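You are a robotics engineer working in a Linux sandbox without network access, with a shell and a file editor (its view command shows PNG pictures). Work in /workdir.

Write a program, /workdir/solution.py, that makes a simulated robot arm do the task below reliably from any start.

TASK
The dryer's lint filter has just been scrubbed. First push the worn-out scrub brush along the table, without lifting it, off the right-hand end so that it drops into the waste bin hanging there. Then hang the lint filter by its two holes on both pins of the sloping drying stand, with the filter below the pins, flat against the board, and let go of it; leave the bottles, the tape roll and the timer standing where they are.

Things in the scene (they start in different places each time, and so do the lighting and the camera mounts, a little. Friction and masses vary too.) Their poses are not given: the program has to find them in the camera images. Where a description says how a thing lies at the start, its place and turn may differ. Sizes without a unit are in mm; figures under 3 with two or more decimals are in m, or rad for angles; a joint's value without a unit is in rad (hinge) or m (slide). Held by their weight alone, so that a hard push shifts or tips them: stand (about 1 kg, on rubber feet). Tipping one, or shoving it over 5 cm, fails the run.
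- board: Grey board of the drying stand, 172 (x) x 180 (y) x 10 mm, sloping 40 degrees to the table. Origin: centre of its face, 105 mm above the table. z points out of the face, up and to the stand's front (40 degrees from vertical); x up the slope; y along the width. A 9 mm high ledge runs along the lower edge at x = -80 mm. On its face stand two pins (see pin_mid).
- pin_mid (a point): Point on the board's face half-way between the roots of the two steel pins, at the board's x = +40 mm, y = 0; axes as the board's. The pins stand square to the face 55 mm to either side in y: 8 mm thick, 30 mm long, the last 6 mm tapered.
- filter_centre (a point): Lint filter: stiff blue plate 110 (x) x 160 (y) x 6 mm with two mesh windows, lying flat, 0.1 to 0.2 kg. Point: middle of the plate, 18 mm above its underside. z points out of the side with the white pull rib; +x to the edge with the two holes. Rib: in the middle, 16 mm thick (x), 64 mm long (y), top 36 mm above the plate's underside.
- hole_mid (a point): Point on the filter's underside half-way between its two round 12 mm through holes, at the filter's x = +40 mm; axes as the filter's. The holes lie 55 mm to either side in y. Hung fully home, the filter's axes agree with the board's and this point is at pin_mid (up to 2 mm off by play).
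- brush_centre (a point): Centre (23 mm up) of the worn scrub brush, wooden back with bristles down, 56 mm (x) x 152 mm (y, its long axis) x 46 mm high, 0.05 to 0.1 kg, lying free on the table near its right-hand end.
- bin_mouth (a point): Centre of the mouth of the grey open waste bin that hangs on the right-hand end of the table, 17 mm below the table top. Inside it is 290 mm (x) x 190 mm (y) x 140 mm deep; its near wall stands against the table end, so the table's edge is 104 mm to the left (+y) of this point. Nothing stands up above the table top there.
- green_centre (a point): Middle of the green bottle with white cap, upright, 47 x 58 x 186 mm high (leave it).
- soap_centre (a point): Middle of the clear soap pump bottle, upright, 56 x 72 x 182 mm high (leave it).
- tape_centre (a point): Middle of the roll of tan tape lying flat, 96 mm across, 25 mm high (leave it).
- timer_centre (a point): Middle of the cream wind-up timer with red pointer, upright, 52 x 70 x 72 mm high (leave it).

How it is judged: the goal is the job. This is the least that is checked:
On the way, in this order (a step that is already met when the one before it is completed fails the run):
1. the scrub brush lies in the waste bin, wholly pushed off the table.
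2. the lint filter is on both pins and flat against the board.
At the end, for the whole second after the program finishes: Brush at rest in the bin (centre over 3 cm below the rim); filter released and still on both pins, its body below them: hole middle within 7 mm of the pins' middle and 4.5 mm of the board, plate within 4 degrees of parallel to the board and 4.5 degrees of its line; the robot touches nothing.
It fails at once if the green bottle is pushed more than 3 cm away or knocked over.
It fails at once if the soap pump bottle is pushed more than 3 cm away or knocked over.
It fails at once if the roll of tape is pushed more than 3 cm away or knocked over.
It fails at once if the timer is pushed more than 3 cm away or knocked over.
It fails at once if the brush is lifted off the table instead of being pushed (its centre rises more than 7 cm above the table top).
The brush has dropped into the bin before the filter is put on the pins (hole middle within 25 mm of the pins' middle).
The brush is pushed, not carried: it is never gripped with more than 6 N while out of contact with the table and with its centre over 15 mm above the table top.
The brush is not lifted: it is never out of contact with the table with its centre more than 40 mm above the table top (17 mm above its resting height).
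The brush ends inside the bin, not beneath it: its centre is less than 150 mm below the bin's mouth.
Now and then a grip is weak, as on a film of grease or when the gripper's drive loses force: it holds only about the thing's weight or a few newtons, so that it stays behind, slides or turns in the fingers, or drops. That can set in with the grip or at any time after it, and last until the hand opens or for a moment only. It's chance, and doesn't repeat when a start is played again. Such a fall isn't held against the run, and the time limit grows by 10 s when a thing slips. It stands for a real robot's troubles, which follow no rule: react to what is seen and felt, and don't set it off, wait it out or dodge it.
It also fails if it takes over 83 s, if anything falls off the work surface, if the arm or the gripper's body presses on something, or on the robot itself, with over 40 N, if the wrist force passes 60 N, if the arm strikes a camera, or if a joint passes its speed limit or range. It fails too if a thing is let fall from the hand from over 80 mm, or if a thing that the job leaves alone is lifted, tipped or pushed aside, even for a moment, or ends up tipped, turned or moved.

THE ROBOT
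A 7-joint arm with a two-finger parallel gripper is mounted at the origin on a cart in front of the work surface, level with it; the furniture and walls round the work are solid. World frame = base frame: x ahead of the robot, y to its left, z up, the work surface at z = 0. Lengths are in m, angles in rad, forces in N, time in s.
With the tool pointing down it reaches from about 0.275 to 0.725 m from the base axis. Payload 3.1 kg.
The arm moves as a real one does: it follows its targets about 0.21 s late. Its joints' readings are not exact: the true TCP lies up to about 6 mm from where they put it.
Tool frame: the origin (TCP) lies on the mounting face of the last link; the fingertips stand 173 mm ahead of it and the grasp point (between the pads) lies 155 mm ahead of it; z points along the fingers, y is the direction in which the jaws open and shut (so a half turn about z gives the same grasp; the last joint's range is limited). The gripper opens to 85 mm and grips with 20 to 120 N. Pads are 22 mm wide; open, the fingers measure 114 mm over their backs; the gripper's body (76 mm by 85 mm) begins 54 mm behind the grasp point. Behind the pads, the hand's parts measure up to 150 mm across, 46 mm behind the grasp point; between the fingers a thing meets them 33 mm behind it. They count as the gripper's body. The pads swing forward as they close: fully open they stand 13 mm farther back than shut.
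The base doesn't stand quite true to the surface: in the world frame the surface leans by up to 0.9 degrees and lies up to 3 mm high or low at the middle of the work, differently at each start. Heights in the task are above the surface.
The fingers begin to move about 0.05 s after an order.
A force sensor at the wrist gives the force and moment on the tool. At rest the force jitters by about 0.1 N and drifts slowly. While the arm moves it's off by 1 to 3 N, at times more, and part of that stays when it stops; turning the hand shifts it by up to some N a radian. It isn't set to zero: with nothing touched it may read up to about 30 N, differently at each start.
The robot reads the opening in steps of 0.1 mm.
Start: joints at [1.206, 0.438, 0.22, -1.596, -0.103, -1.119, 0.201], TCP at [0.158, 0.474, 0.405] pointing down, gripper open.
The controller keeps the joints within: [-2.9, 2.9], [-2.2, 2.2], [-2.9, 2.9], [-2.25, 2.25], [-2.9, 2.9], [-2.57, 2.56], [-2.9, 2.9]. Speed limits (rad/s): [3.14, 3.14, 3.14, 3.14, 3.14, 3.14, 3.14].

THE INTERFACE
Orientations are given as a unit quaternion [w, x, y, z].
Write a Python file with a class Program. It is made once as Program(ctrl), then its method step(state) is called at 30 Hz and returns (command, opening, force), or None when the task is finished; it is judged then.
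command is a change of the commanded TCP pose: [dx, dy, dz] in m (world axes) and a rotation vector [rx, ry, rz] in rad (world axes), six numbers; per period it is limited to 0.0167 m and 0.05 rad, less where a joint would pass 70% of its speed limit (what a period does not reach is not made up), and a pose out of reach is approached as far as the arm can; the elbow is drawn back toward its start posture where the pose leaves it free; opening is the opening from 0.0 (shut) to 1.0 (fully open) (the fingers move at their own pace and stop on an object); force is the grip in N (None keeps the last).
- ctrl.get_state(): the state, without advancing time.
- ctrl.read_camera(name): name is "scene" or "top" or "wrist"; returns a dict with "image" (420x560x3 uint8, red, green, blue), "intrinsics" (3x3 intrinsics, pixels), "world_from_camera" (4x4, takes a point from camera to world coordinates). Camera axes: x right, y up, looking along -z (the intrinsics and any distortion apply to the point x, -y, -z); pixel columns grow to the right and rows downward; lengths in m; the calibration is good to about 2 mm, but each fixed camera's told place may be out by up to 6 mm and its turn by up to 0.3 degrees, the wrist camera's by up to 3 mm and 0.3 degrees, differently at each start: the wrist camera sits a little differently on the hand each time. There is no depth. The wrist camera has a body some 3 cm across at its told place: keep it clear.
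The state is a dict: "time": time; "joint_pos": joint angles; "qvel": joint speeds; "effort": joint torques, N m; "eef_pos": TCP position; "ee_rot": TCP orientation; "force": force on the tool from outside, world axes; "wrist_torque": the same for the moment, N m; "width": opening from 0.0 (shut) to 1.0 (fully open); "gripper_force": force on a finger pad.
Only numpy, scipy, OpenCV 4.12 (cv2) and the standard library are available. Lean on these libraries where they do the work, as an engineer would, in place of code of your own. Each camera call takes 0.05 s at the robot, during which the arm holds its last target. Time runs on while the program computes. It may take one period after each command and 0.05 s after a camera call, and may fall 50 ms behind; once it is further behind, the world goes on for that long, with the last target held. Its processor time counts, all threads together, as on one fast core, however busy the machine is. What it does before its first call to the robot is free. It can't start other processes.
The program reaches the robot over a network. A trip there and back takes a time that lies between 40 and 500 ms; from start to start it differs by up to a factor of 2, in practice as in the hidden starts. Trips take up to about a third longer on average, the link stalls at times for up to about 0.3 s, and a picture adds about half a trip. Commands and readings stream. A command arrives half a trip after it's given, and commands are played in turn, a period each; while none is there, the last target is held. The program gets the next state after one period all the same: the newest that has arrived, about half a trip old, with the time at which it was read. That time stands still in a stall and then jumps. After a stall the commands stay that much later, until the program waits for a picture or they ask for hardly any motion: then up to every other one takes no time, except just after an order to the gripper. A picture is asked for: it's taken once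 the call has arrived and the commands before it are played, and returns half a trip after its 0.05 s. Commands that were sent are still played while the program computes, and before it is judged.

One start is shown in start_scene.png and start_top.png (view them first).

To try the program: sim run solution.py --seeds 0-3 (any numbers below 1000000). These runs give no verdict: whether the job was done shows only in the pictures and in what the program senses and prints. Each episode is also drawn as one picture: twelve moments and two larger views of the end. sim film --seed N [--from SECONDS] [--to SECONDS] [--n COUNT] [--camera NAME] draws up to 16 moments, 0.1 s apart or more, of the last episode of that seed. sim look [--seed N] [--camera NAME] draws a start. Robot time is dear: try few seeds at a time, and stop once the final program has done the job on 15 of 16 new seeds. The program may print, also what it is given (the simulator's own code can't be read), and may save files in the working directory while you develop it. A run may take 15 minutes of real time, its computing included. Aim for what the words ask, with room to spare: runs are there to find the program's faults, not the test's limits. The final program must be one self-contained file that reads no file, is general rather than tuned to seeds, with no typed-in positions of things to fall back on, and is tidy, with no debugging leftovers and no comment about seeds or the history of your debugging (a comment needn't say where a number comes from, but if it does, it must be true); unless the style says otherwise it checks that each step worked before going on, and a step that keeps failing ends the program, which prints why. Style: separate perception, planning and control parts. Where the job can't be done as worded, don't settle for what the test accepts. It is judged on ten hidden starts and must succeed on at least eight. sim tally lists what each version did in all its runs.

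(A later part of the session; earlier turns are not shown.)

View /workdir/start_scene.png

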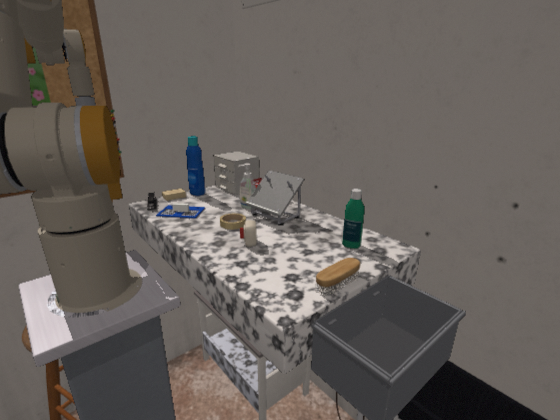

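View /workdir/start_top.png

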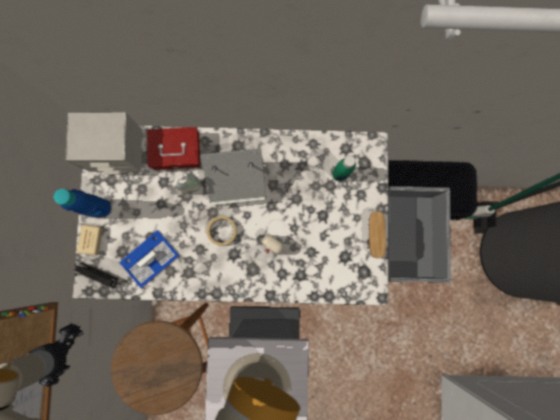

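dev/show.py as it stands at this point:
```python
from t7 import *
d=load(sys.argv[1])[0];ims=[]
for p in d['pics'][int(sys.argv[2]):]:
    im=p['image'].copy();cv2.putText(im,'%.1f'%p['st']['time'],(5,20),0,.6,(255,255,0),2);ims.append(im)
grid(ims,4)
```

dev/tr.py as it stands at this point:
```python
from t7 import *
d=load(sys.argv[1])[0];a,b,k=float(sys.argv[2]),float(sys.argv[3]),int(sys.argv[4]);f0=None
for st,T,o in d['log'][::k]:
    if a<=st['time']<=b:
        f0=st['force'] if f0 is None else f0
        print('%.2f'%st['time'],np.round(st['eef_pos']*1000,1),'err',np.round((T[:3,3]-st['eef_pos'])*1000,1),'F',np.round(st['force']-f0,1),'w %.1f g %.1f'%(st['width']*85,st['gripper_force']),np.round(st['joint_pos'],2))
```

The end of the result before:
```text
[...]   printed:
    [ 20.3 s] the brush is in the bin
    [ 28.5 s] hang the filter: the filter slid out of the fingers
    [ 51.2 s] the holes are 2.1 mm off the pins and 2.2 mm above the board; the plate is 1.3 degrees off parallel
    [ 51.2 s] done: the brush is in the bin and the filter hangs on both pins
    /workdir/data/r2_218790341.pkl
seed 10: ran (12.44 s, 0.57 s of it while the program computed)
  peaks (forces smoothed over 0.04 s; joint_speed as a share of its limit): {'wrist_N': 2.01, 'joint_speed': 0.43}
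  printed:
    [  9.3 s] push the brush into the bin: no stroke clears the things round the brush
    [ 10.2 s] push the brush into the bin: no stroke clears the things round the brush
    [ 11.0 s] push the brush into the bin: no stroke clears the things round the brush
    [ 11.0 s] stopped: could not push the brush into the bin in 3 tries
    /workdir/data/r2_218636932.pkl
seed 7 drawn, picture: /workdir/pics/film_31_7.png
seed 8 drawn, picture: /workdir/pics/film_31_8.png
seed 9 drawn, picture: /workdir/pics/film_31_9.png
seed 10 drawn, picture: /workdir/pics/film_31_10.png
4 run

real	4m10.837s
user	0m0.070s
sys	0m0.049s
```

```bash
cd /workdir/dev; export OMP_NUM_THREADS=1 OPENBLAS_NUM_THREADS=1; python3 t9.py 'r[12]_*'; cp m.png m2.png; python3 show.py r2_218811463.pkl 4; python3 tr.py r2_218811463.pkl 36 39 3;python3 tr.py r2_218811463.pkl 50 59 6; echo; python3 tr.py r2_218790341.pkl 26.5 29 3; python3 tr.py r2_218790341.pkl 36 50 8
```

View /workdir/dev/m2.png

View /workdir/dev/m.png

```text
 stroke 0.055 False 0.0 1.04 clr 0.008 [ 0.488 -0.157 -0.992] [ 0.46  -0.489 -1.532] t 0.39 0.72
board [0.667 0.05  0.105] [  0.768 -40.096   2.517] side 1 [array([0.359, 0.272, 0.062]), array([0.603, 0.002, 0.183]), array([0.629, 0.003, 0.152])] lift 2.3
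 stroke 0.04 False 0.0 1.34 clr 0.0128 [ 0.428 -0.137 -1.203] [ 0.518 -0.486 -1.323] t 0.37 0.66
board [0.603 0.058 0.103] [ -4.59  -39.758 -13.756] side 1 [array([0.475, 0.265, 0.242]), array([0.527, 0.03 , 0.258]), array([0.553, 0.024, 0.151])] lift 2.3
 stroke 0.04 False 0.0 1.62 clr 0.004 [ 0.535 -0.154 -1.046] [ 0.477 -0.481 -1.646] t 0.41 0.34
board [0.641 0.001 0.102] [ -5.156 -39.795 -12.137] side 1 [array([0.428, 0.319, 0.061]), array([0.39 , 0.215, 0.096]), array([ 0.567, -0.027,  0.181]), array([ 0.592, -0.033,  0.15 ])] lift 2.3
 stroke 0.024 True 0.0 2.0 clr 0.06 [ 0.349 -0.3    0.084] [ 0.484 -0.288  0.084] t 0.26 0.27
 stroke 0.07 False 0.0 0.02 clr 0.0468 [ 0.484 -0.288 -1.487] [ 0.478 -0.488 -1.607] t 0.26 0.05
board [ 0.66  -0.07   0.102] [ -3.428 -39.915  -9.949] side 1 [array([0.451, 0.349, 0.062]), array([0.452, 0.214, 0.097]), array([ 0.586, -0.103,  0.181]), array([ 0.612, -0.108,  0.15 ])] lift 2.3
 stroke 0.055 False 0.0 1.48 clr 0.0168 [ 0.387 -0.189 -1.107] [ 0.532 -0.483 -1.287] t 0.26 0.07
board [0.549 0.067 0.103] [  2.241 -39.887   9.134] side 1 [array([0.461, 0.302, 0.063]), array([0.427, 0.215, 0.102]), array([0.482, 0.013, 0.195]), array([0.508, 0.016, 0.163])] lift 14.9
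 stroke 0.024 True 0.0 2.0 clr 0.008 [ 0.427 -0.201 -0.109] [ 0.562 -0.216 -0.109] t 0.25 0.59
 stroke 0.07 False 0.0 2.12 clr 0.016 [ 0.562 -0.216 -1.68 ] [ 0.548 -0.488 -1.62 ] t 0.25 0.29
board [0.622 0.057 0.103] [  2.447 -39.887   8.66 ] side 1 [array([0.388, 0.215, 0.062]), array([0.56 , 0.003, 0.187]), array([0.587, 0.007, 0.155])] lift 4.9
36.02 [392.  215.4 215.2] err [ -1.4   0.3 -11.4] F [0. 0. 0.] w 42.0 g 0.0 [ 0.45  0.65  0.23 -2.   -0.28 -0.54  0.15]
36.12 [391.9 215.4 213.1] err [ -1.5   0.3 -13.2] F [-0.3  0.3 -0.4] w 42.0 g 0.0 [ 0.46  0.65  0.22 -1.99 -0.27 -0.54  0.15]
36.23 [391.9 215.3 209.5] err [ -1.4   0.3 -13.5] F [-0.3 -0.3  0. ] w 42.0 g 0.0 [ 0.46  0.66  0.21 -1.99 -0.27 -0.53  0.15]
36.32 [391.8 215.3 206.1] err [ -1.4   0.3 -14. ] F [-0.2 -0.4  0.3] w 42.0 g 0.0 [ 0.47  0.67  0.21 -1.99 -0.26 -0.52  0.14]
36.42 [391.7 215.3 202. ] err [ -1.4   0.3 -13.7] F [-0.4 -0.2 -0.2] w 42.0 g 0.0 [ 0.48  0.68  0.2  -1.99 -0.26 -0.51  0.14]
36.52 [391.7 215.3 198.5] err [ -1.4   0.3 -12.5] F [-0.4 -0.4 -0.4] w 42.0 g 0.0 [ 0.48  0.69  0.19 -1.99 -0.26 -0.5   0.14]
36.62 [391.6 215.3 194.3] err [-1.3  0.3 -8.7] F [-0.3 -0.4  0. ] w 42.0 g 0.0 [ 0.49  0.7   0.18 -1.98 -0.26 -0.49  0.13]
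36.73 [391.5 215.2 190.6] err [-1.2  0.4 -5.1] F [ 0.1 -0.4  0. ] w 42.0 g 0.0 [ 0.49  0.71  0.17 -1.98 -0.25 -0.48  0.13]
36.82 [391.4 215.1 188.1] err [-1.1  0.4 -2.6] F [-0.2 -0.1 -0.5] w 42.0 g 0.0 [ 0.5   0.72  0.17 -1.98 -0.25 -0.48  0.13]
36.92 [391.4 215.1 186.8] err [-1.2  0.4 -1.2] F [-0.4 -0.1  0.2] w 42.0 g 0.0 [ 0.5   0.73  0.16 -1.98 -0.24 -0.47  0.12]
37.02 [391.5 215.1 186.4] err [-1.2  0.4 -0.8] F [-0.2 -0.2  0.2] w 42.0 g 0.0 [ 0.51  0.73  0.16 -1.97 -0.24 -0.47  0.12]
37.12 [391.6 215.1 186.3] err [-1.3  0.4 -0.7] F [-0.4 -0.2 -0.1] w 42.0 g 0.0 [ 0.51  0.73  0.15 -1.97 -0.23 -0.47  0.11]
37.23 [391.6 215.1 186.1] err [-1.3  0.4 -0.6] F [-0.4 -0.4 -0. ] w 33.8 g 0.0 [ 0.51  0.73  0.15 -1.97 -0.23 -0.47  0.11]
37.33 [391.6 215.1 186.1] err [-1.3  0.4 -0.5] F [ 0.4 -0.9  0.8] w 18.8 g 1.6 [ 0.52  0.73  0.15 -1.97 -0.22 -0.47  0.1 ]
37.42 [391.8 215.3 186.2] err [-1.6  0.2 -0.6] F [-1.6  0.6  9.1] w 15.0 g 41.0 [ 0.52  0.73  0.14 -1.96 -0.22 -0.47  0.1 ]
37.73 [391.7 215.2 185.8] err [-1.4  0.3  0.1] F [-0.3 -0.7 -0. ] w 15.9 g 4.1 [ 0.52  0.74  0.14 -1.96 -0.2  -0.47  0.09]
37.84 [391.7 215.3 185.8] err [-1.3  0.3  4.6] F [-0.5 -0.7 -0.4] w 15.9 g 4.0 [ 0.53  0.74  0.13 -1.96 -0.2  -0.47  0.08]
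37.93 [391.7 215.4 185.9] err [-1.2  0.3 14.3] F [-0.4 -0.3 -0.9] w 15.9 g 3.8 [ 0.53  0.74  0.13 -1.96 -0.2  -0.47  0.08]
38.04 [391.4 215.1 186.1] err [-0.8  0.7 24.9] F [ 0.1  0.5 -0.1] w 15.9 g 3.8 [ 0.53  0.74  0.13 -1.96 -0.2  -0.48  0.08]
38.14 [390.2 214.2 187.8] err [ 0.5  1.7 32.9] F [-0.3 -0.4 -1.5] w 15.9 g 3.1 [ 0.53  0.73  0.13 -1.96 -0.19 -0.49  0.08]
38.23 [390.6 214.1 194.9] err [ 0.2  1.9 30.3] F [-0.6 -0.4 -1.7] w 15.8 g 3.6 [ 0.53  0.72  0.13 -1.95 -0.19 -0.5   0.07]
38.33 [391.6 214.6 206.7] err [-0.8  1.4 18.9] F [ 0.3 -0.5 -0.8] w 15.5 g 3.9 [ 0.53  0.69  0.13 -1.95 -0.18 -0.53  0.06]
38.44 [391.5 216.7 216.9] err [-0.7 -0.7 10. ] F [-0.1 -0.  -0.2] w 0.6 g 0.0 [ 0.53  0.67  0.14 -1.95 -0.17 -0.55  0.06]
38.54 [391.6 217.  222.4] err [-0.8 -0.9 19.6] F [ 0.4  0.1 -0.3] w 0.0 g 0.0 [ 0.53  0.66  0.14 -1.94 -0.16 -0.57  0.05]
38.63 [391.6 216.4 224.3] err [-0.8 -0.4 50.8] F [-0. -0.  0.] w 0.0 g 0.0 [ 0.53  0.65  0.14 -1.94 -0.16 -0.57  0.05]
38.74 [391.2 215.7 227.2] err [-0.3  0.3 85. ] F [ 0.1  0.1 -1.6] w 0.0 g 0.0 [ 0.52  0.65  0.14 -1.94 -0.16 -0.58  0.04]
38.84 [391.  214.6 238.9] err [ -0.1   1.4 110.5] F [ 0.  -1.1 -2.1] w 0.0 g 0.0 [ 0.52  0.62  0.14 -1.93 -0.15 -0.62  0.04]
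38.93 [391.4 214.8 260.9] err [ -0.6   1.2 121.7] F [-0.6 -0.5 -1. ] w 0.0 g 0.0 [ 0.52  0.58  0.15 -1.92 -0.13 -0.68  0.03]
50.19 [489.4  10.4 302.3] err [  1.6  24.3 -15.2] F [0. 0. 0.] w 15.0 g 39.3 [ 0.13  0.51  0.01 -2.07 -0.06  0.02 -1.54]
50.38 [490.6  19.5 296.9] err [  0.6  17.1 -11. ] F [ 0.2 -0.   0.3] w 15.0 g 39.3 [ 0.17  0.53 -0.02 -2.06 -0.03  0.05 -1.55]
50.59 [491.9  31.8 288.8] err [-0.7  4.8 -3. ] F [ 0.5  0.8 -0.7] w 15.0 g 39.3 [ 0.22  0.56 -0.05 -2.05  0.02  0.07 -1.56]
50.79 [492.3  35.5 286.6] err [-1.1  1.1 -0.8] F [ 0.4  0.3 -0.6] w 15.0 g 39.3 [ 0.23  0.57 -0.05 -2.04  0.04  0.08 -1.57]
51.29 [492.5  35.3 286.6] err [-1.   0.5 -2.1] F [ 0.4 -0.1 -0.4] w 15.0 g 39.3 [ 0.23  0.57 -0.05 -2.03  0.08  0.08 -1.61]
51.48 [492.4  36.8 286.1] err [-0.5 -1.7 -2.8] F [ 0.4 -0.3 -0.3] w 15.0 g 39.3 [ 0.23  0.57 -0.05 -2.03  0.08  0.08 -1.61]
51.69 [492.8  36.3 284.4] err [-0.9 -1.2 -1.1] F [ 0.2  0.6 -1. ] w 15.0 g 39.3 [ 0.22  0.57 -0.04 -2.03  0.09  0.08 -1.63]
51.88 [493.1  34.9 283.7] err [-1.1  0.2 -0.5] F [ 0.4  0.2 -0.2] w 15.0 g 39.3 [ 0.22  0.57 -0.04 -2.03  0.11  0.08 -1.65]
52.08 [492.5  34.5 283. ] err [-0.6  0.6  0.2] F [ 0.2  0.1 -0.4] w 15.0 g 39.3 [ 0.22  0.57 -0.04 -2.03  0.12  0.08 -1.66]
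52.29 [493.4  34.6 283.3] err [-1.5  0.5 -0. ] F [ 0.2  0.2 -0.6] w 15.0 g 39.3 [ 0.21  0.57 -0.03 -2.03  0.13  0.08 -1.67]
52.48 [493.2  34.6 283. ] err [-0.2  0.2  0.3] F [ 0.3  0.4 -0.4] w 15.0 g 39.3 [ 0.21  0.57 -0.03 -2.03  0.14  0.08 -1.68]
52.69 [493.   34.6 282.7] err [-1.1  0.5  0.6] F [ 0.3  0.2 -0.2] w 15.0 g 39.3 [ 0.21  0.57 -0.03 -2.02  0.15  0.07 -1.69]
52.89 [492.4  34.5 282.2] err [-0.4  0.6  1.1] F [ 0.4  0.5 -0.5] w 15.0 g 39.3 [ 0.21  0.57 -0.03 -2.02  0.16  0.07 -1.7 ]
52.98 [492.   33.8 282.2] err [-0.1  1.3  1. ] F [ 0.8 -0.3 -0.9] w 15.0 g 39.3 [ 0.21  0.57 -0.03 -2.02  0.16  0.07 -1.7 ]
53.29 [491.7  34.8 283.5] err [ 0.2  0.3 -0.2] F [ 0.6  0.3 -0.9] w 15.0 g 39.3 [ 0.22  0.57 -0.04 -2.02  0.17  0.07 -1.71]
53.49 [491.6  35.1 283.6] err [ 0.5  0.  -0.8] F [ 0.7  0.2 -0.8] w 15.0 g 39.3 [ 0.22  0.57 -0.04 -2.02  0.18  0.07 -1.72]
53.69 [491.5  35.1 283.7] err [ 1.9  0.2 -4.1] F [ 0.5  0.2 -0.5] w 15.0 g 39.3 [ 0.22  0.57 -0.04 -2.02  0.19  0.06 -1.73]
53.88 [491.5  35.1 283.6] err [ 3.4  0.4 -7.7] F [ 0.7 -0.1 -0.7] w 15.0 g 39.3 [ 0.22  0.57 -0.04 -2.02  0.19  0.06 -1.73]
54.08 [492.4  36.8 283.6] err [  4.   -1.1 -11.4] F [ 0.2  0.6 -0.4] w 15.0 g 39.3 [ 0.22  0.57 -0.03 -2.02  0.2   0.07 -1.74]
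54.29 [494.8  36.5 279.1] err [  3.1  -0.6 -10.5] F [ 0.4 -0.  -0.6] w 15.0 g 39.3 [ 0.21  0.58 -0.02 -2.02  0.2   0.09 -1.75]
54.48 [496.8  36.  275.1] err [  2.5   0.1 -10.2] F [ 0.3  0.2 -0.4] w 15.0 g 39.3 [ 0.2   0.59 -0.01 -2.02  0.21  0.1  -1.76]
54.68 [497.4  35.9 270.7] err [ 3.5  0.4 -9.4] F [ 0.1  0.3 -1. ] w 15.0 g 39.3 [ 0.19  0.6  -0.01 -2.02  0.22  0.12 -1.76]
54.88 [498.7  36.1 266.8] err [ 3.7  0.4 -9.2] F [-0.   0.1 -0. ] w 15.0 g 39.3 [ 0.19  0.61  0.   -2.02  0.22  0.14 -1.77]
55.08 [500.   36.2 263. ] err [ 3.8  0.5 -9.2] F [ 0.7  0.1 -0. ] w 15.0 g 39.3 [ 0.18  0.61  0.01 -2.02  0.23  0.16 -1.78]
55.29 [501.6  36.5 259.1] err [ 3.5  0.4 -8.2] F [ 0.2  0.3 -0.2] w 15.0 g 39.3 [ 0.17  0.62  0.02 -2.03  0.23  0.17 -1.79]
55.48 [503.   36.7 255.6] err [ 2.2  0.2 -4.9] F [ 0.2 -0.1 -0.5] w 15.0 g 39.3 [ 0.16  0.63  0.03 -2.03  0.24  0.19 -1.79]
55.68 [504.2  36.8 252.3] err [ 1.5  0.2 -2.7] F [ 0.2 -0.1 -0.6] w 15.0 g 39.3 [ 0.16  0.64  0.04 -2.03  0.24  0.2  -1.8 ]
55.89 [504.7  36.8 251.3] err [ 1.7  0.2 -3.1] F [ 0.1  0.5 -0.4] w 15.0 g 39.3 [ 0.15  0.64  0.04 -2.03  0.24  0.21 -1.81]
56.09 [505.   36.9 250.3] err [ 2.2  0.2 -3.5] F [ 0.2 -0.  -0.3] w 15.0 g 39.3 [ 0.15  0.64  0.05 -2.03  0.25  0.21 -1.81]
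56.28 [505.4  37.  248.8] err [ 2.5  0.3 -3.5] F [ 0.4 -0.1 -0.3] w 15.0 g 39.3 [ 0.15  0.64  0.05 -2.03  0.25  0.22 -1.82]
56.38 [505.6  37.  248.1] err [ 2.9  0.4 -4.2] F [ 0.2  0.2 -0. ] w 15.0 g 39.3 [ 0.15  0.65  0.05 -2.03  0.25  0.22 -1.82]
56.69 [506.5  37.  246. ] err [ 2.5  0.4 -3. ] F [-1.8 -0.4  4.3] w 15.0 g 40.0 [ 0.14  0.65  0.06 -2.03  0.26  0.23 -1.82]
56.89 [507.1  36.9 245. ] err [-0.8  0.2  1.6] F [-9.  -1.1 13.3] w 15.0 g 41.5 [ 0.14  0.65  0.06 -2.03  0.26  0.23 -1.83]
57.09 [507.9  37.  244.6] err [-1.7  0.1  2. ] F [-9.8  0.1 17.7] w 15.0 g 42.2 [ 0.14  0.65  0.06 -2.03  0.26  0.23 -1.83]
57.63 [507.6  37.1 244.8] err [-1.3 -0.1  1.8] F [ 4.8 -0.7  6.3] w 15.0 g 39.7 [ 0.14  0.65  0.06 -2.03  0.27  0.23 -1.84]
57.83 [505.9  37.2 243.5] err [ 0.4 -0.2  3.1] F [ 0.5 -0.2  0.3] w 32.1 g 0.0 [ 0.14  0.65  0.06 -2.03  0.27  0.22 -1.84]
58.02 [506.   36.9 245.8] err [0.3 0.2 0.8] F [ 0.4 -0.1  0.9] w 42.0 g 0.0 [ 0.14  0.65  0.06 -2.03  0.27  0.22 -1.84]
58.23 [505.8  36.6 246.6] err [-2.4  0.4  6.3] F [0.5 0.  0.6] w 42.0 g 0.0 [ 0.14  0.65  0.06 -2.03  0.27  0.22 -1.84]
58.42 [504.8  35.5 247.5] err [-9.1  1.4 23.1] F [0.2 0.1 0.3] w 42.0 g 0.0 [ 0.14  0.64  0.06 -2.03  0.27  0.21 -1.84]
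58.61 [500.9  35.7 257.5] err [-12.6   1.2  29.9] F [0.  0.2 0.4] w 42.0 g 0.0 [ 0.16  0.62  0.03 -2.02  0.28  0.17 -1.84]
58.83 [493.4  36.4 275.8] err [-6.9  0.5 15.6] F [0.7 0.1 0.5] w 42.0 g 0.0 [ 0.22  0.59 -0.03 -2.    0.29  0.09 -1.83]

26.51 [463.4 306.1 193.9] err [-0.1 -0.3 -9.9] F [0. 0. 0.] w 42.0 g 0.0 [ 0.49  0.84  0.29 -1.62 -0.32 -0.75  0.49]
26.61 [463.3 306.  190.4] err [-0.  -0.2 -6.4] F [-0.1 -0.  -0.5] w 42.0 g 0.0 [ 0.49  0.84  0.29 -1.62 -0.32 -0.75  0.49]
26.72 [463.1 305.8 186.8] err [ 0.2 -0.  -2.8] F [-0.4 -0.  -0.9] w 42.0 g 0.0 [ 0.5   0.85  0.28 -1.62 -0.32 -0.74  0.49]
26.82 [463.  305.8 184.8] err [ 0.3 -0.  -0.8] F [-0.  -0.1 -0.6] w 42.0 g 0.0 [ 0.5   0.85  0.28 -1.62 -0.32 -0.74  0.49]
26.92 [463.1 305.9 184.2] err [ 0.2 -0.1 -0.2] F [-0.1 -0.  -0.3] w 42.0 g 0.0 [ 0.5   0.86  0.28 -1.62 -0.32 -0.73  0.49]
27.01 [463.2 305.9 184.1] err [ 0.1 -0.1 -0.1] F [-0.3 -0.  -0.4] w 42.0 g 0.0 [ 0.51  0.86  0.27 -1.62 -0.31 -0.73  0.48]
27.12 [463.2 305.9 184. ] err [ 0.1 -0.1  0. ] F [-0.3 -0.1 -0.2] w 40.6 g 0.0 [ 0.51  0.86  0.27 -1.62 -0.31 -0.73  0.48]
27.22 [463.1 305.9 183.8] err [ 0.2 -0.1  0.2] F [-0.5  0.1 -0.4] w 26.3 g 0.0 [ 0.51  0.86  0.27 -1.61 -0.31 -0.73  0.48]
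27.31 [463.3 305.9 184.1] err [-0.  -0.1 -0.1] F [-0.6  0.3 -0.6] w 15.0 g 39.0 [ 0.51  0.86  0.26 -1.61 -0.3  -0.73  0.48]
27.41 [463.3 306.  184. ] err [-0.  -0.2 -0. ] F [ 0.4 -0.   0.1] w 15.0 g 39.2 [ 0.51  0.86  0.26 -1.61 -0.3  -0.73  0.47]
27.86 [463.1 305.9 183.6] err [ 0.2 -0.1  1.6] F [0.3 0.1 0.2] w 15.7 g 11.7 [ 0.52  0.86  0.25 -1.61 -0.29 -0.73  0.47]
27.96 [463.1 305.9 183.6] err [0.3 0.  8. ] F [ 0.2  0.1 -0. ] w 15.7 g 11.6 [ 0.52  0.86  0.25 -1.61 -0.29 -0.73  0.47]
28.04 [463.1 305.9 183.6] err [ 0.5  0.2 18.5] F [ 0.1 -0.  -0.2] w 15.7 g 11.5 [ 0.52  0.86  0.25 -1.6  -0.29 -0.73  0.46]
28.16 [463.1 306.  183.7] err [ 0.6  0.3 29.3] F [ 0.4 -0.3 -0.7] w 15.7 g 11.2 [ 0.52  0.86  0.25 -1.6  -0.29 -0.73  0.46]
28.26 [462.1 305.4 185.1] err [ 1.8  1.  36.2] F [-0.4 -0.2 -3. ] w 15.7 g 10.7 [ 0.52  0.86  0.25 -1.6  -0.28 -0.74  0.46]
28.36 [462.7 305.  194.2] err [ 1.2  1.4 29.7] F [-0.   0.2 -1.8] w 15.7 g 7.8 [ 0.52  0.84  0.25 -1.6  -0.28 -0.76  0.45]
28.46 [463.7 305.5 206.2] err [ 0.2  0.9 17.8] F [-0.3 -0.4 -0.1] w 12.8 g 0.0 [ 0.52  0.82  0.25 -1.6  -0.27 -0.78  0.45]
28.55 [463.6 307.1 215. ] err [ 0.3 -0.7 13. ] F [-0.4 -0.4 -1. ] w 0.4 g 0.0 [ 0.52  0.81  0.25 -1.59 -0.26 -0.79  0.45]
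28.65 [463.3 307.6 220.3] err [ 0.6 -1.2 30. ] F [-0.1  0.  -0.5] w 0.0 g 0.0 [ 0.52  0.8   0.26 -1.59 -0.26 -0.8   0.44]
28.76 [463.  307.5 222.2] err [ 0.9 -1.1 64.2] F [-0.2  0.1 -0.7] w 0.0 g 0.0 [ 0.52  0.8   0.26 -1.59 -0.26 -0.81  0.44]
28.86 [462.3 306.9 225.4] err [ 1.6 -0.5 98.6] F [-0.4 -0.2 -2.3] w 0.0 g 0.0 [ 0.52  0.79  0.26 -1.59 -0.25 -0.82  0.44]
28.96 [462.1 306.5 239.4] err [  1.8  -0.1 121.8] F [-0.3 -0.4 -3. ] w 0.0 g 0.0 [ 0.52  0.77  0.26 -1.58 -0.24 -0.86  0.43]
36.02 [461.3 308.2 223.6] err [ 0.2  0.  25.2] F [0. 0. 0.] w 15.0 g 39.0 [ 0.56  0.81  0.21 -1.57 -0.23 -0.82  0.43]
36.30 [461.5 308.4 240. ] err [-4.8 -8.1 14.5] F [ 0.  -0.2  1. ] w 15.0 g 39.0 [ 0.56  0.78  0.21 -1.56 -0.22 -0.85  0.42]
36.45 [461.8 308.5 248.9] err [-32.8 -54.8  25.4] F [-0.5 -0.9  0.3] w 15.0 g 39.0 [ 0.56  0.76  0.22 -1.56 -0.22 -0.87  0.42]
36.84 [448.6 288.9 259.7] err [-40.9 -70.9  29.5] F [ 0.9  1.1 -0.2] w 15.0 g 38.9 [ 0.55  0.7   0.21 -1.65 -0.22 -0.81  0.32]
37.11 [425.4 248.7 277.5] err [-17.5 -46.7  18.3] F [0.4 0.  0.2] w 15.0 g 38.9 [ 0.53  0.59  0.18 -1.82 -0.23 -0.71  0.16]
37.38 [409.3 221.2 289.6] err [  0.6 -77.   29.4] F [ 0.3 -0.3  0.5] w 15.0 g 38.9 [ 0.52  0.52  0.16 -1.93 -0.24 -0.64  0.04]
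37.64 [408.5 193.5 300. ] err [   3.6 -107.8   41.7] F [ 0.7  0.8 -0.3] w 15.0 g 39.0 [ 0.48  0.47  0.15 -1.99 -0.26 -0.59 -0.13]
37.89 [410.8 140.6 321.3] err [   3.8 -113.2   42.2] F [-0.1  1.1  1.1] w 15.0 g 39.0 [ 0.37  0.38  0.15 -2.07 -0.28 -0.53 -0.42]
38.16 [413.2  81.3 344.4] err [  2.3 -75.9  27.1] F [0.5 1.2 0.2] w 15.0 g 39.0 [ 0.22  0.29  0.16 -2.14 -0.28 -0.47 -0.8 ]
38.44 [414.7  22.6 366.2] err [  8.4 -16.3  -8.1] F [1.2 0.2 0.8] w 15.0 g 39.0 [ 0.04  0.21  0.19 -2.16 -0.2  -0.44 -1.25]
38.71 [414.8   6.5 371.1] err [ 19.4   1.3 -32.8] F [-0.3  1.5  0.1] w 15.0 g 39.0 [-0.01  0.2   0.19 -2.16 -0.16 -0.42 -1.41]
38.98 [423.9   5.1 354.9] err [ 11.4   2.8 -18.6] F [0.1 0.7 0.8] w 15.0 g 39.0 [ 0.02  0.25  0.15 -2.16 -0.18 -0.35 -1.41]
39.24 [432.7   6.9 338.6] err [ 2.6  1.  -2.3] F [0.7 0.7 0.3] w 15.0 g 39.0 [ 0.06  0.31  0.11 -2.15 -0.19 -0.28 -1.41]
39.85 [435.5   8.  336.3] err [-0.2  0.2 -0.1] F [0.4 0.8 0.6] w 15.0 g 39.0 [ 0.09  0.33  0.07 -2.13 -0.15 -0.27 -1.44]
40.13 [435.5   8.3 336.1] err [ 0.9 16.4 -8.7] F [0.2 0.5 0.8] w 15.0 g 39.0 [ 0.1   0.34  0.06 -2.13 -0.14 -0.27 -1.45]
40.38 [435.6  18.1 330.3] err [  2.3  28.5 -14.6] F [0.5 0.8 0.9] w 15.0 g 39.0 [ 0.16  0.36  0.02 -2.12 -0.14 -0.25 -1.42]
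40.67 [437.   38.8 319.2] err [ 1.4 13.7 -6.6] F [0.9 0.2 0.2] w 15.0 g 39.0 [ 0.27  0.41 -0.05 -2.11 -0.14 -0.2  -1.37]
40.92 [437.8  51.3 312.7] err [ 0.5  1.2 -0.1] F [1.  0.9 0.3] w 15.0 g 39.0 [ 0.34  0.45 -0.09 -2.1  -0.12 -0.17 -1.35]
41.44 [438.5  52.5 312.5] err [ 0.4 -0.5 -0.5] F [0.4 0.6 0.7] w 15.0 g 39.0 [ 0.35  0.46 -0.11 -2.09 -0.09 -0.17 -1.37]
41.69 [438.9  52.5 312.4] err [ 0.5 -1.2 -0.9] F [0.7 0.2 0.5] w 15.0 g 39.0 [ 0.36  0.46 -0.11 -2.09 -0.09 -0.17 -1.37]
41.97 [439.2  52.8 311.3] err [ 0.2 -1.5  0.1] F [0.4 0.5 0.8] w 15.0 g 39.0 [ 0.36  0.46 -0.11 -2.09 -0.08 -0.17 -1.39]
42.24 [439.2  51.5 311.3] err [ 0.1 -0.1  0.2] F [0.4 1.1 0.8] w 15.0 g 39.0 [ 0.36  0.46 -0.12 -2.08 -0.06 -0.17 -1.4 ]
42.52 [439.3  50.1 311.2] err [0.  1.3 0.3] F [0.6 0.6 0.7] w 15.0 g 39.0 [ 0.36  0.46 -0.12 -2.08 -0.05 -0.18 -1.41]
42.78 [439.2  51.1 311.2] err [0.1 0.2 0.3] F [0.5 0.8 0.4] w 15.0 g 39.0 [ 0.36  0.47 -0.12 -2.07 -0.04 -0.18 -1.42]
43.04 [439.2  51.6 311.2] err [ 0.2 -0.2  0.2] F [0.7 0.7 0.5] w 15.0 g 39.0 [ 0.36  0.47 -0.13 -2.07 -0.03 -0.18 -1.43]
43.32 [439.2  52.4 311.4] err [ 0.1 -1.   0. ] F [0.8 1.  0.5] w 15.0 g 39.0 [ 0.37  0.47 -0.13 -2.07 -0.02 -0.18 -1.44]
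43.58 [439.2  52.4 311.5] err [ 0.1 -1.1  0. ] F [0.6 0.7 0.4] w 15.0 g 39.0 [ 0.37  0.47 -0.13 -2.06 -0.01 -0.19 -1.45]
43.84 [439.2  52.4 311.5] err [ 0.1 -0.9  0. ] F [0.6 0.8 0.3] w 15.0 g 39.0 [ 0.37  0.47 -0.13 -2.06 -0.01 -0.19 -1.46]
44.10 [439.2  52.4 311.5] err [ 0.1 -1.   0. ] F [0.8 0.9 0.3] w 15.0 g 39.0 [ 0.37  0.47 -0.14 -2.06  0.   -0.19 -1.46]
44.38 [439.3  51.5 311.5] err [-0.  -0.1 -0. ] F [0.7 0.7 0.3] w 15.0 g 39.0 [ 0.37  0.47 -0.14 -2.06  0.01 -0.19 -1.47]
44.64 [439.3  51.4 311.4] err [ 0.7  0.  -1.2] F [0.7 0.8 0.3] w 15.0 g 39.0 [ 0.37  0.47 -0.14 -2.06  0.01 -0.19 -1.47]
44.92 [439.4  51.4 311.3] err [ 3.1  0.4 -5.7] F [0.9 1.  0.7] w 15.0 g 39.0 [ 0.38  0.47 -0.14 -2.05  0.02 -0.19 -1.48]
45.18 [440.4  51.7 308.2] err [ 4.6  0.4 -7.2] F [ 0.9 -0.   0.6] w 15.0 g 39.0 [ 0.38  0.48 -0.14 -2.05  0.02 -0.18 -1.49]
45.42 [442.8  52.5 304.4] err [ 4.7 -0.  -8. ] F [0.7 0.9 1. ] w 15.0 g 39.0 [ 0.38  0.5  -0.14 -2.05  0.03 -0.17 -1.49]
45.69 [445.3  53.3 300. ] err [ 4.7 -0.5 -8.2] F [0.3 0.9 1. ] w 15.0 g 39.0 [ 0.38  0.51 -0.14 -2.05  0.04 -0.15 -1.5 ]
45.98 [448.2  52.3 295.1] err [ 4.3  0.8 -8.1] F [1.2 0.5 0.9] w 15.0 g 39.0 [ 0.37  0.52 -0.14 -2.05  0.05 -0.13 -1.51]
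46.23 [450.7  52.8 290.4] err [ 3.7  0.6 -6.8] F [0.3 1.4 0.9] w 15.0 g 39.0 [ 0.37  0.54 -0.14 -2.04  0.06 -0.11 -1.52]
46.52 [453.3  53.2 285.5] err [ 1.4  0.2 -2.5] F [0.6 0.7 0.7] w 15.0 g 39.0 [ 0.37  0.55 -0.14 -2.04  0.07 -0.1  -1.53]
46.78 [454.3  53.5 283.7] err [ 1.2  0.1 -2.5] F [0.4 0.7 0.8] w 15.0 g 39.0 [ 0.37  0.56 -0.14 -2.04  0.08 -0.09 -1.53]
47.05 [455.   53.8 282.3] err [ 1.4 -0.1 -3. ] F [0.5 0.7 0.7] w 15.0 g 39.0 [ 0.37  0.56 -0.14 -2.04  0.08 -0.09 -1.54]
47.31 [455.8  53.9 280.5] err [ 1.5 -0.1 -3.1] F [0.7 0.9 1.1] w 15.0 g 39.0 [ 0.36  0.57 -0.14 -2.03  0.09 -0.08 -1.55]
47.58 [456.8  53.6 278.7] err [ 1.3  0.3 -2.7] F [0.5 0.4 1.2] w 15.0 g 39.0 [ 0.36  0.57 -0.14 -2.03  0.1  -0.08 -1.56]
47.83 [457.4  53.4 277.2] err [-0.1  0.2  0.3] F [-2.9  0.5  4.4] w 15.0 g 39.5 [ 0.36  0.58 -0.14 -2.03  0.11 -0.07 -1.57]
48.12 [458.1  53.6 276.4] err [-1.2 -0.1  1.9] F [-3.4 -0.8  7.2] w 15.0 g 40.0 [ 0.36  0.58 -0.14 -2.03  0.12 -0.07 -1.57]
48.69 [457.8  53.7 276.3] err [-0.8 -0.1  1.9] F [-3.8 -0.6  8.9] w 15.0 g 40.2 [ 0.36  0.58 -0.14 -2.03  0.12 -0.07 -1.58]
48.96 [457.4  53.2 276.2] err [-0.4  0.3  2. ] F [0.6 0.5 2.6] w 39.4 g 0.0 [ 0.36  0.58 -0.14 -2.03  0.13 -0.08 -1.58]
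49.23 [457.2  52.8 277.8] err [-1.4  0.6  2.3] F [0.4 0.9 2.3] w 42.0 g 0.0 [ 0.36  0.58 -0.14 -2.02  0.13 -0.08 -1.59]
49.48 [456.4  53.4 278.7] err [-12.3  -0.4  20.7] F [0.5 1.2 1.9] w 42.0 g 0.0 [ 0.37  0.58 -0.14 -2.02  0.13 -0.08 -1.59]
49.76 [448.   53.2 293.2] err [-14.6  -0.7  23.8] F [0.3 0.6 2.5] w 42.0 g 0.0 [ 0.4   0.54 -0.17 -2.02  0.13 -0.13 -1.58]
```

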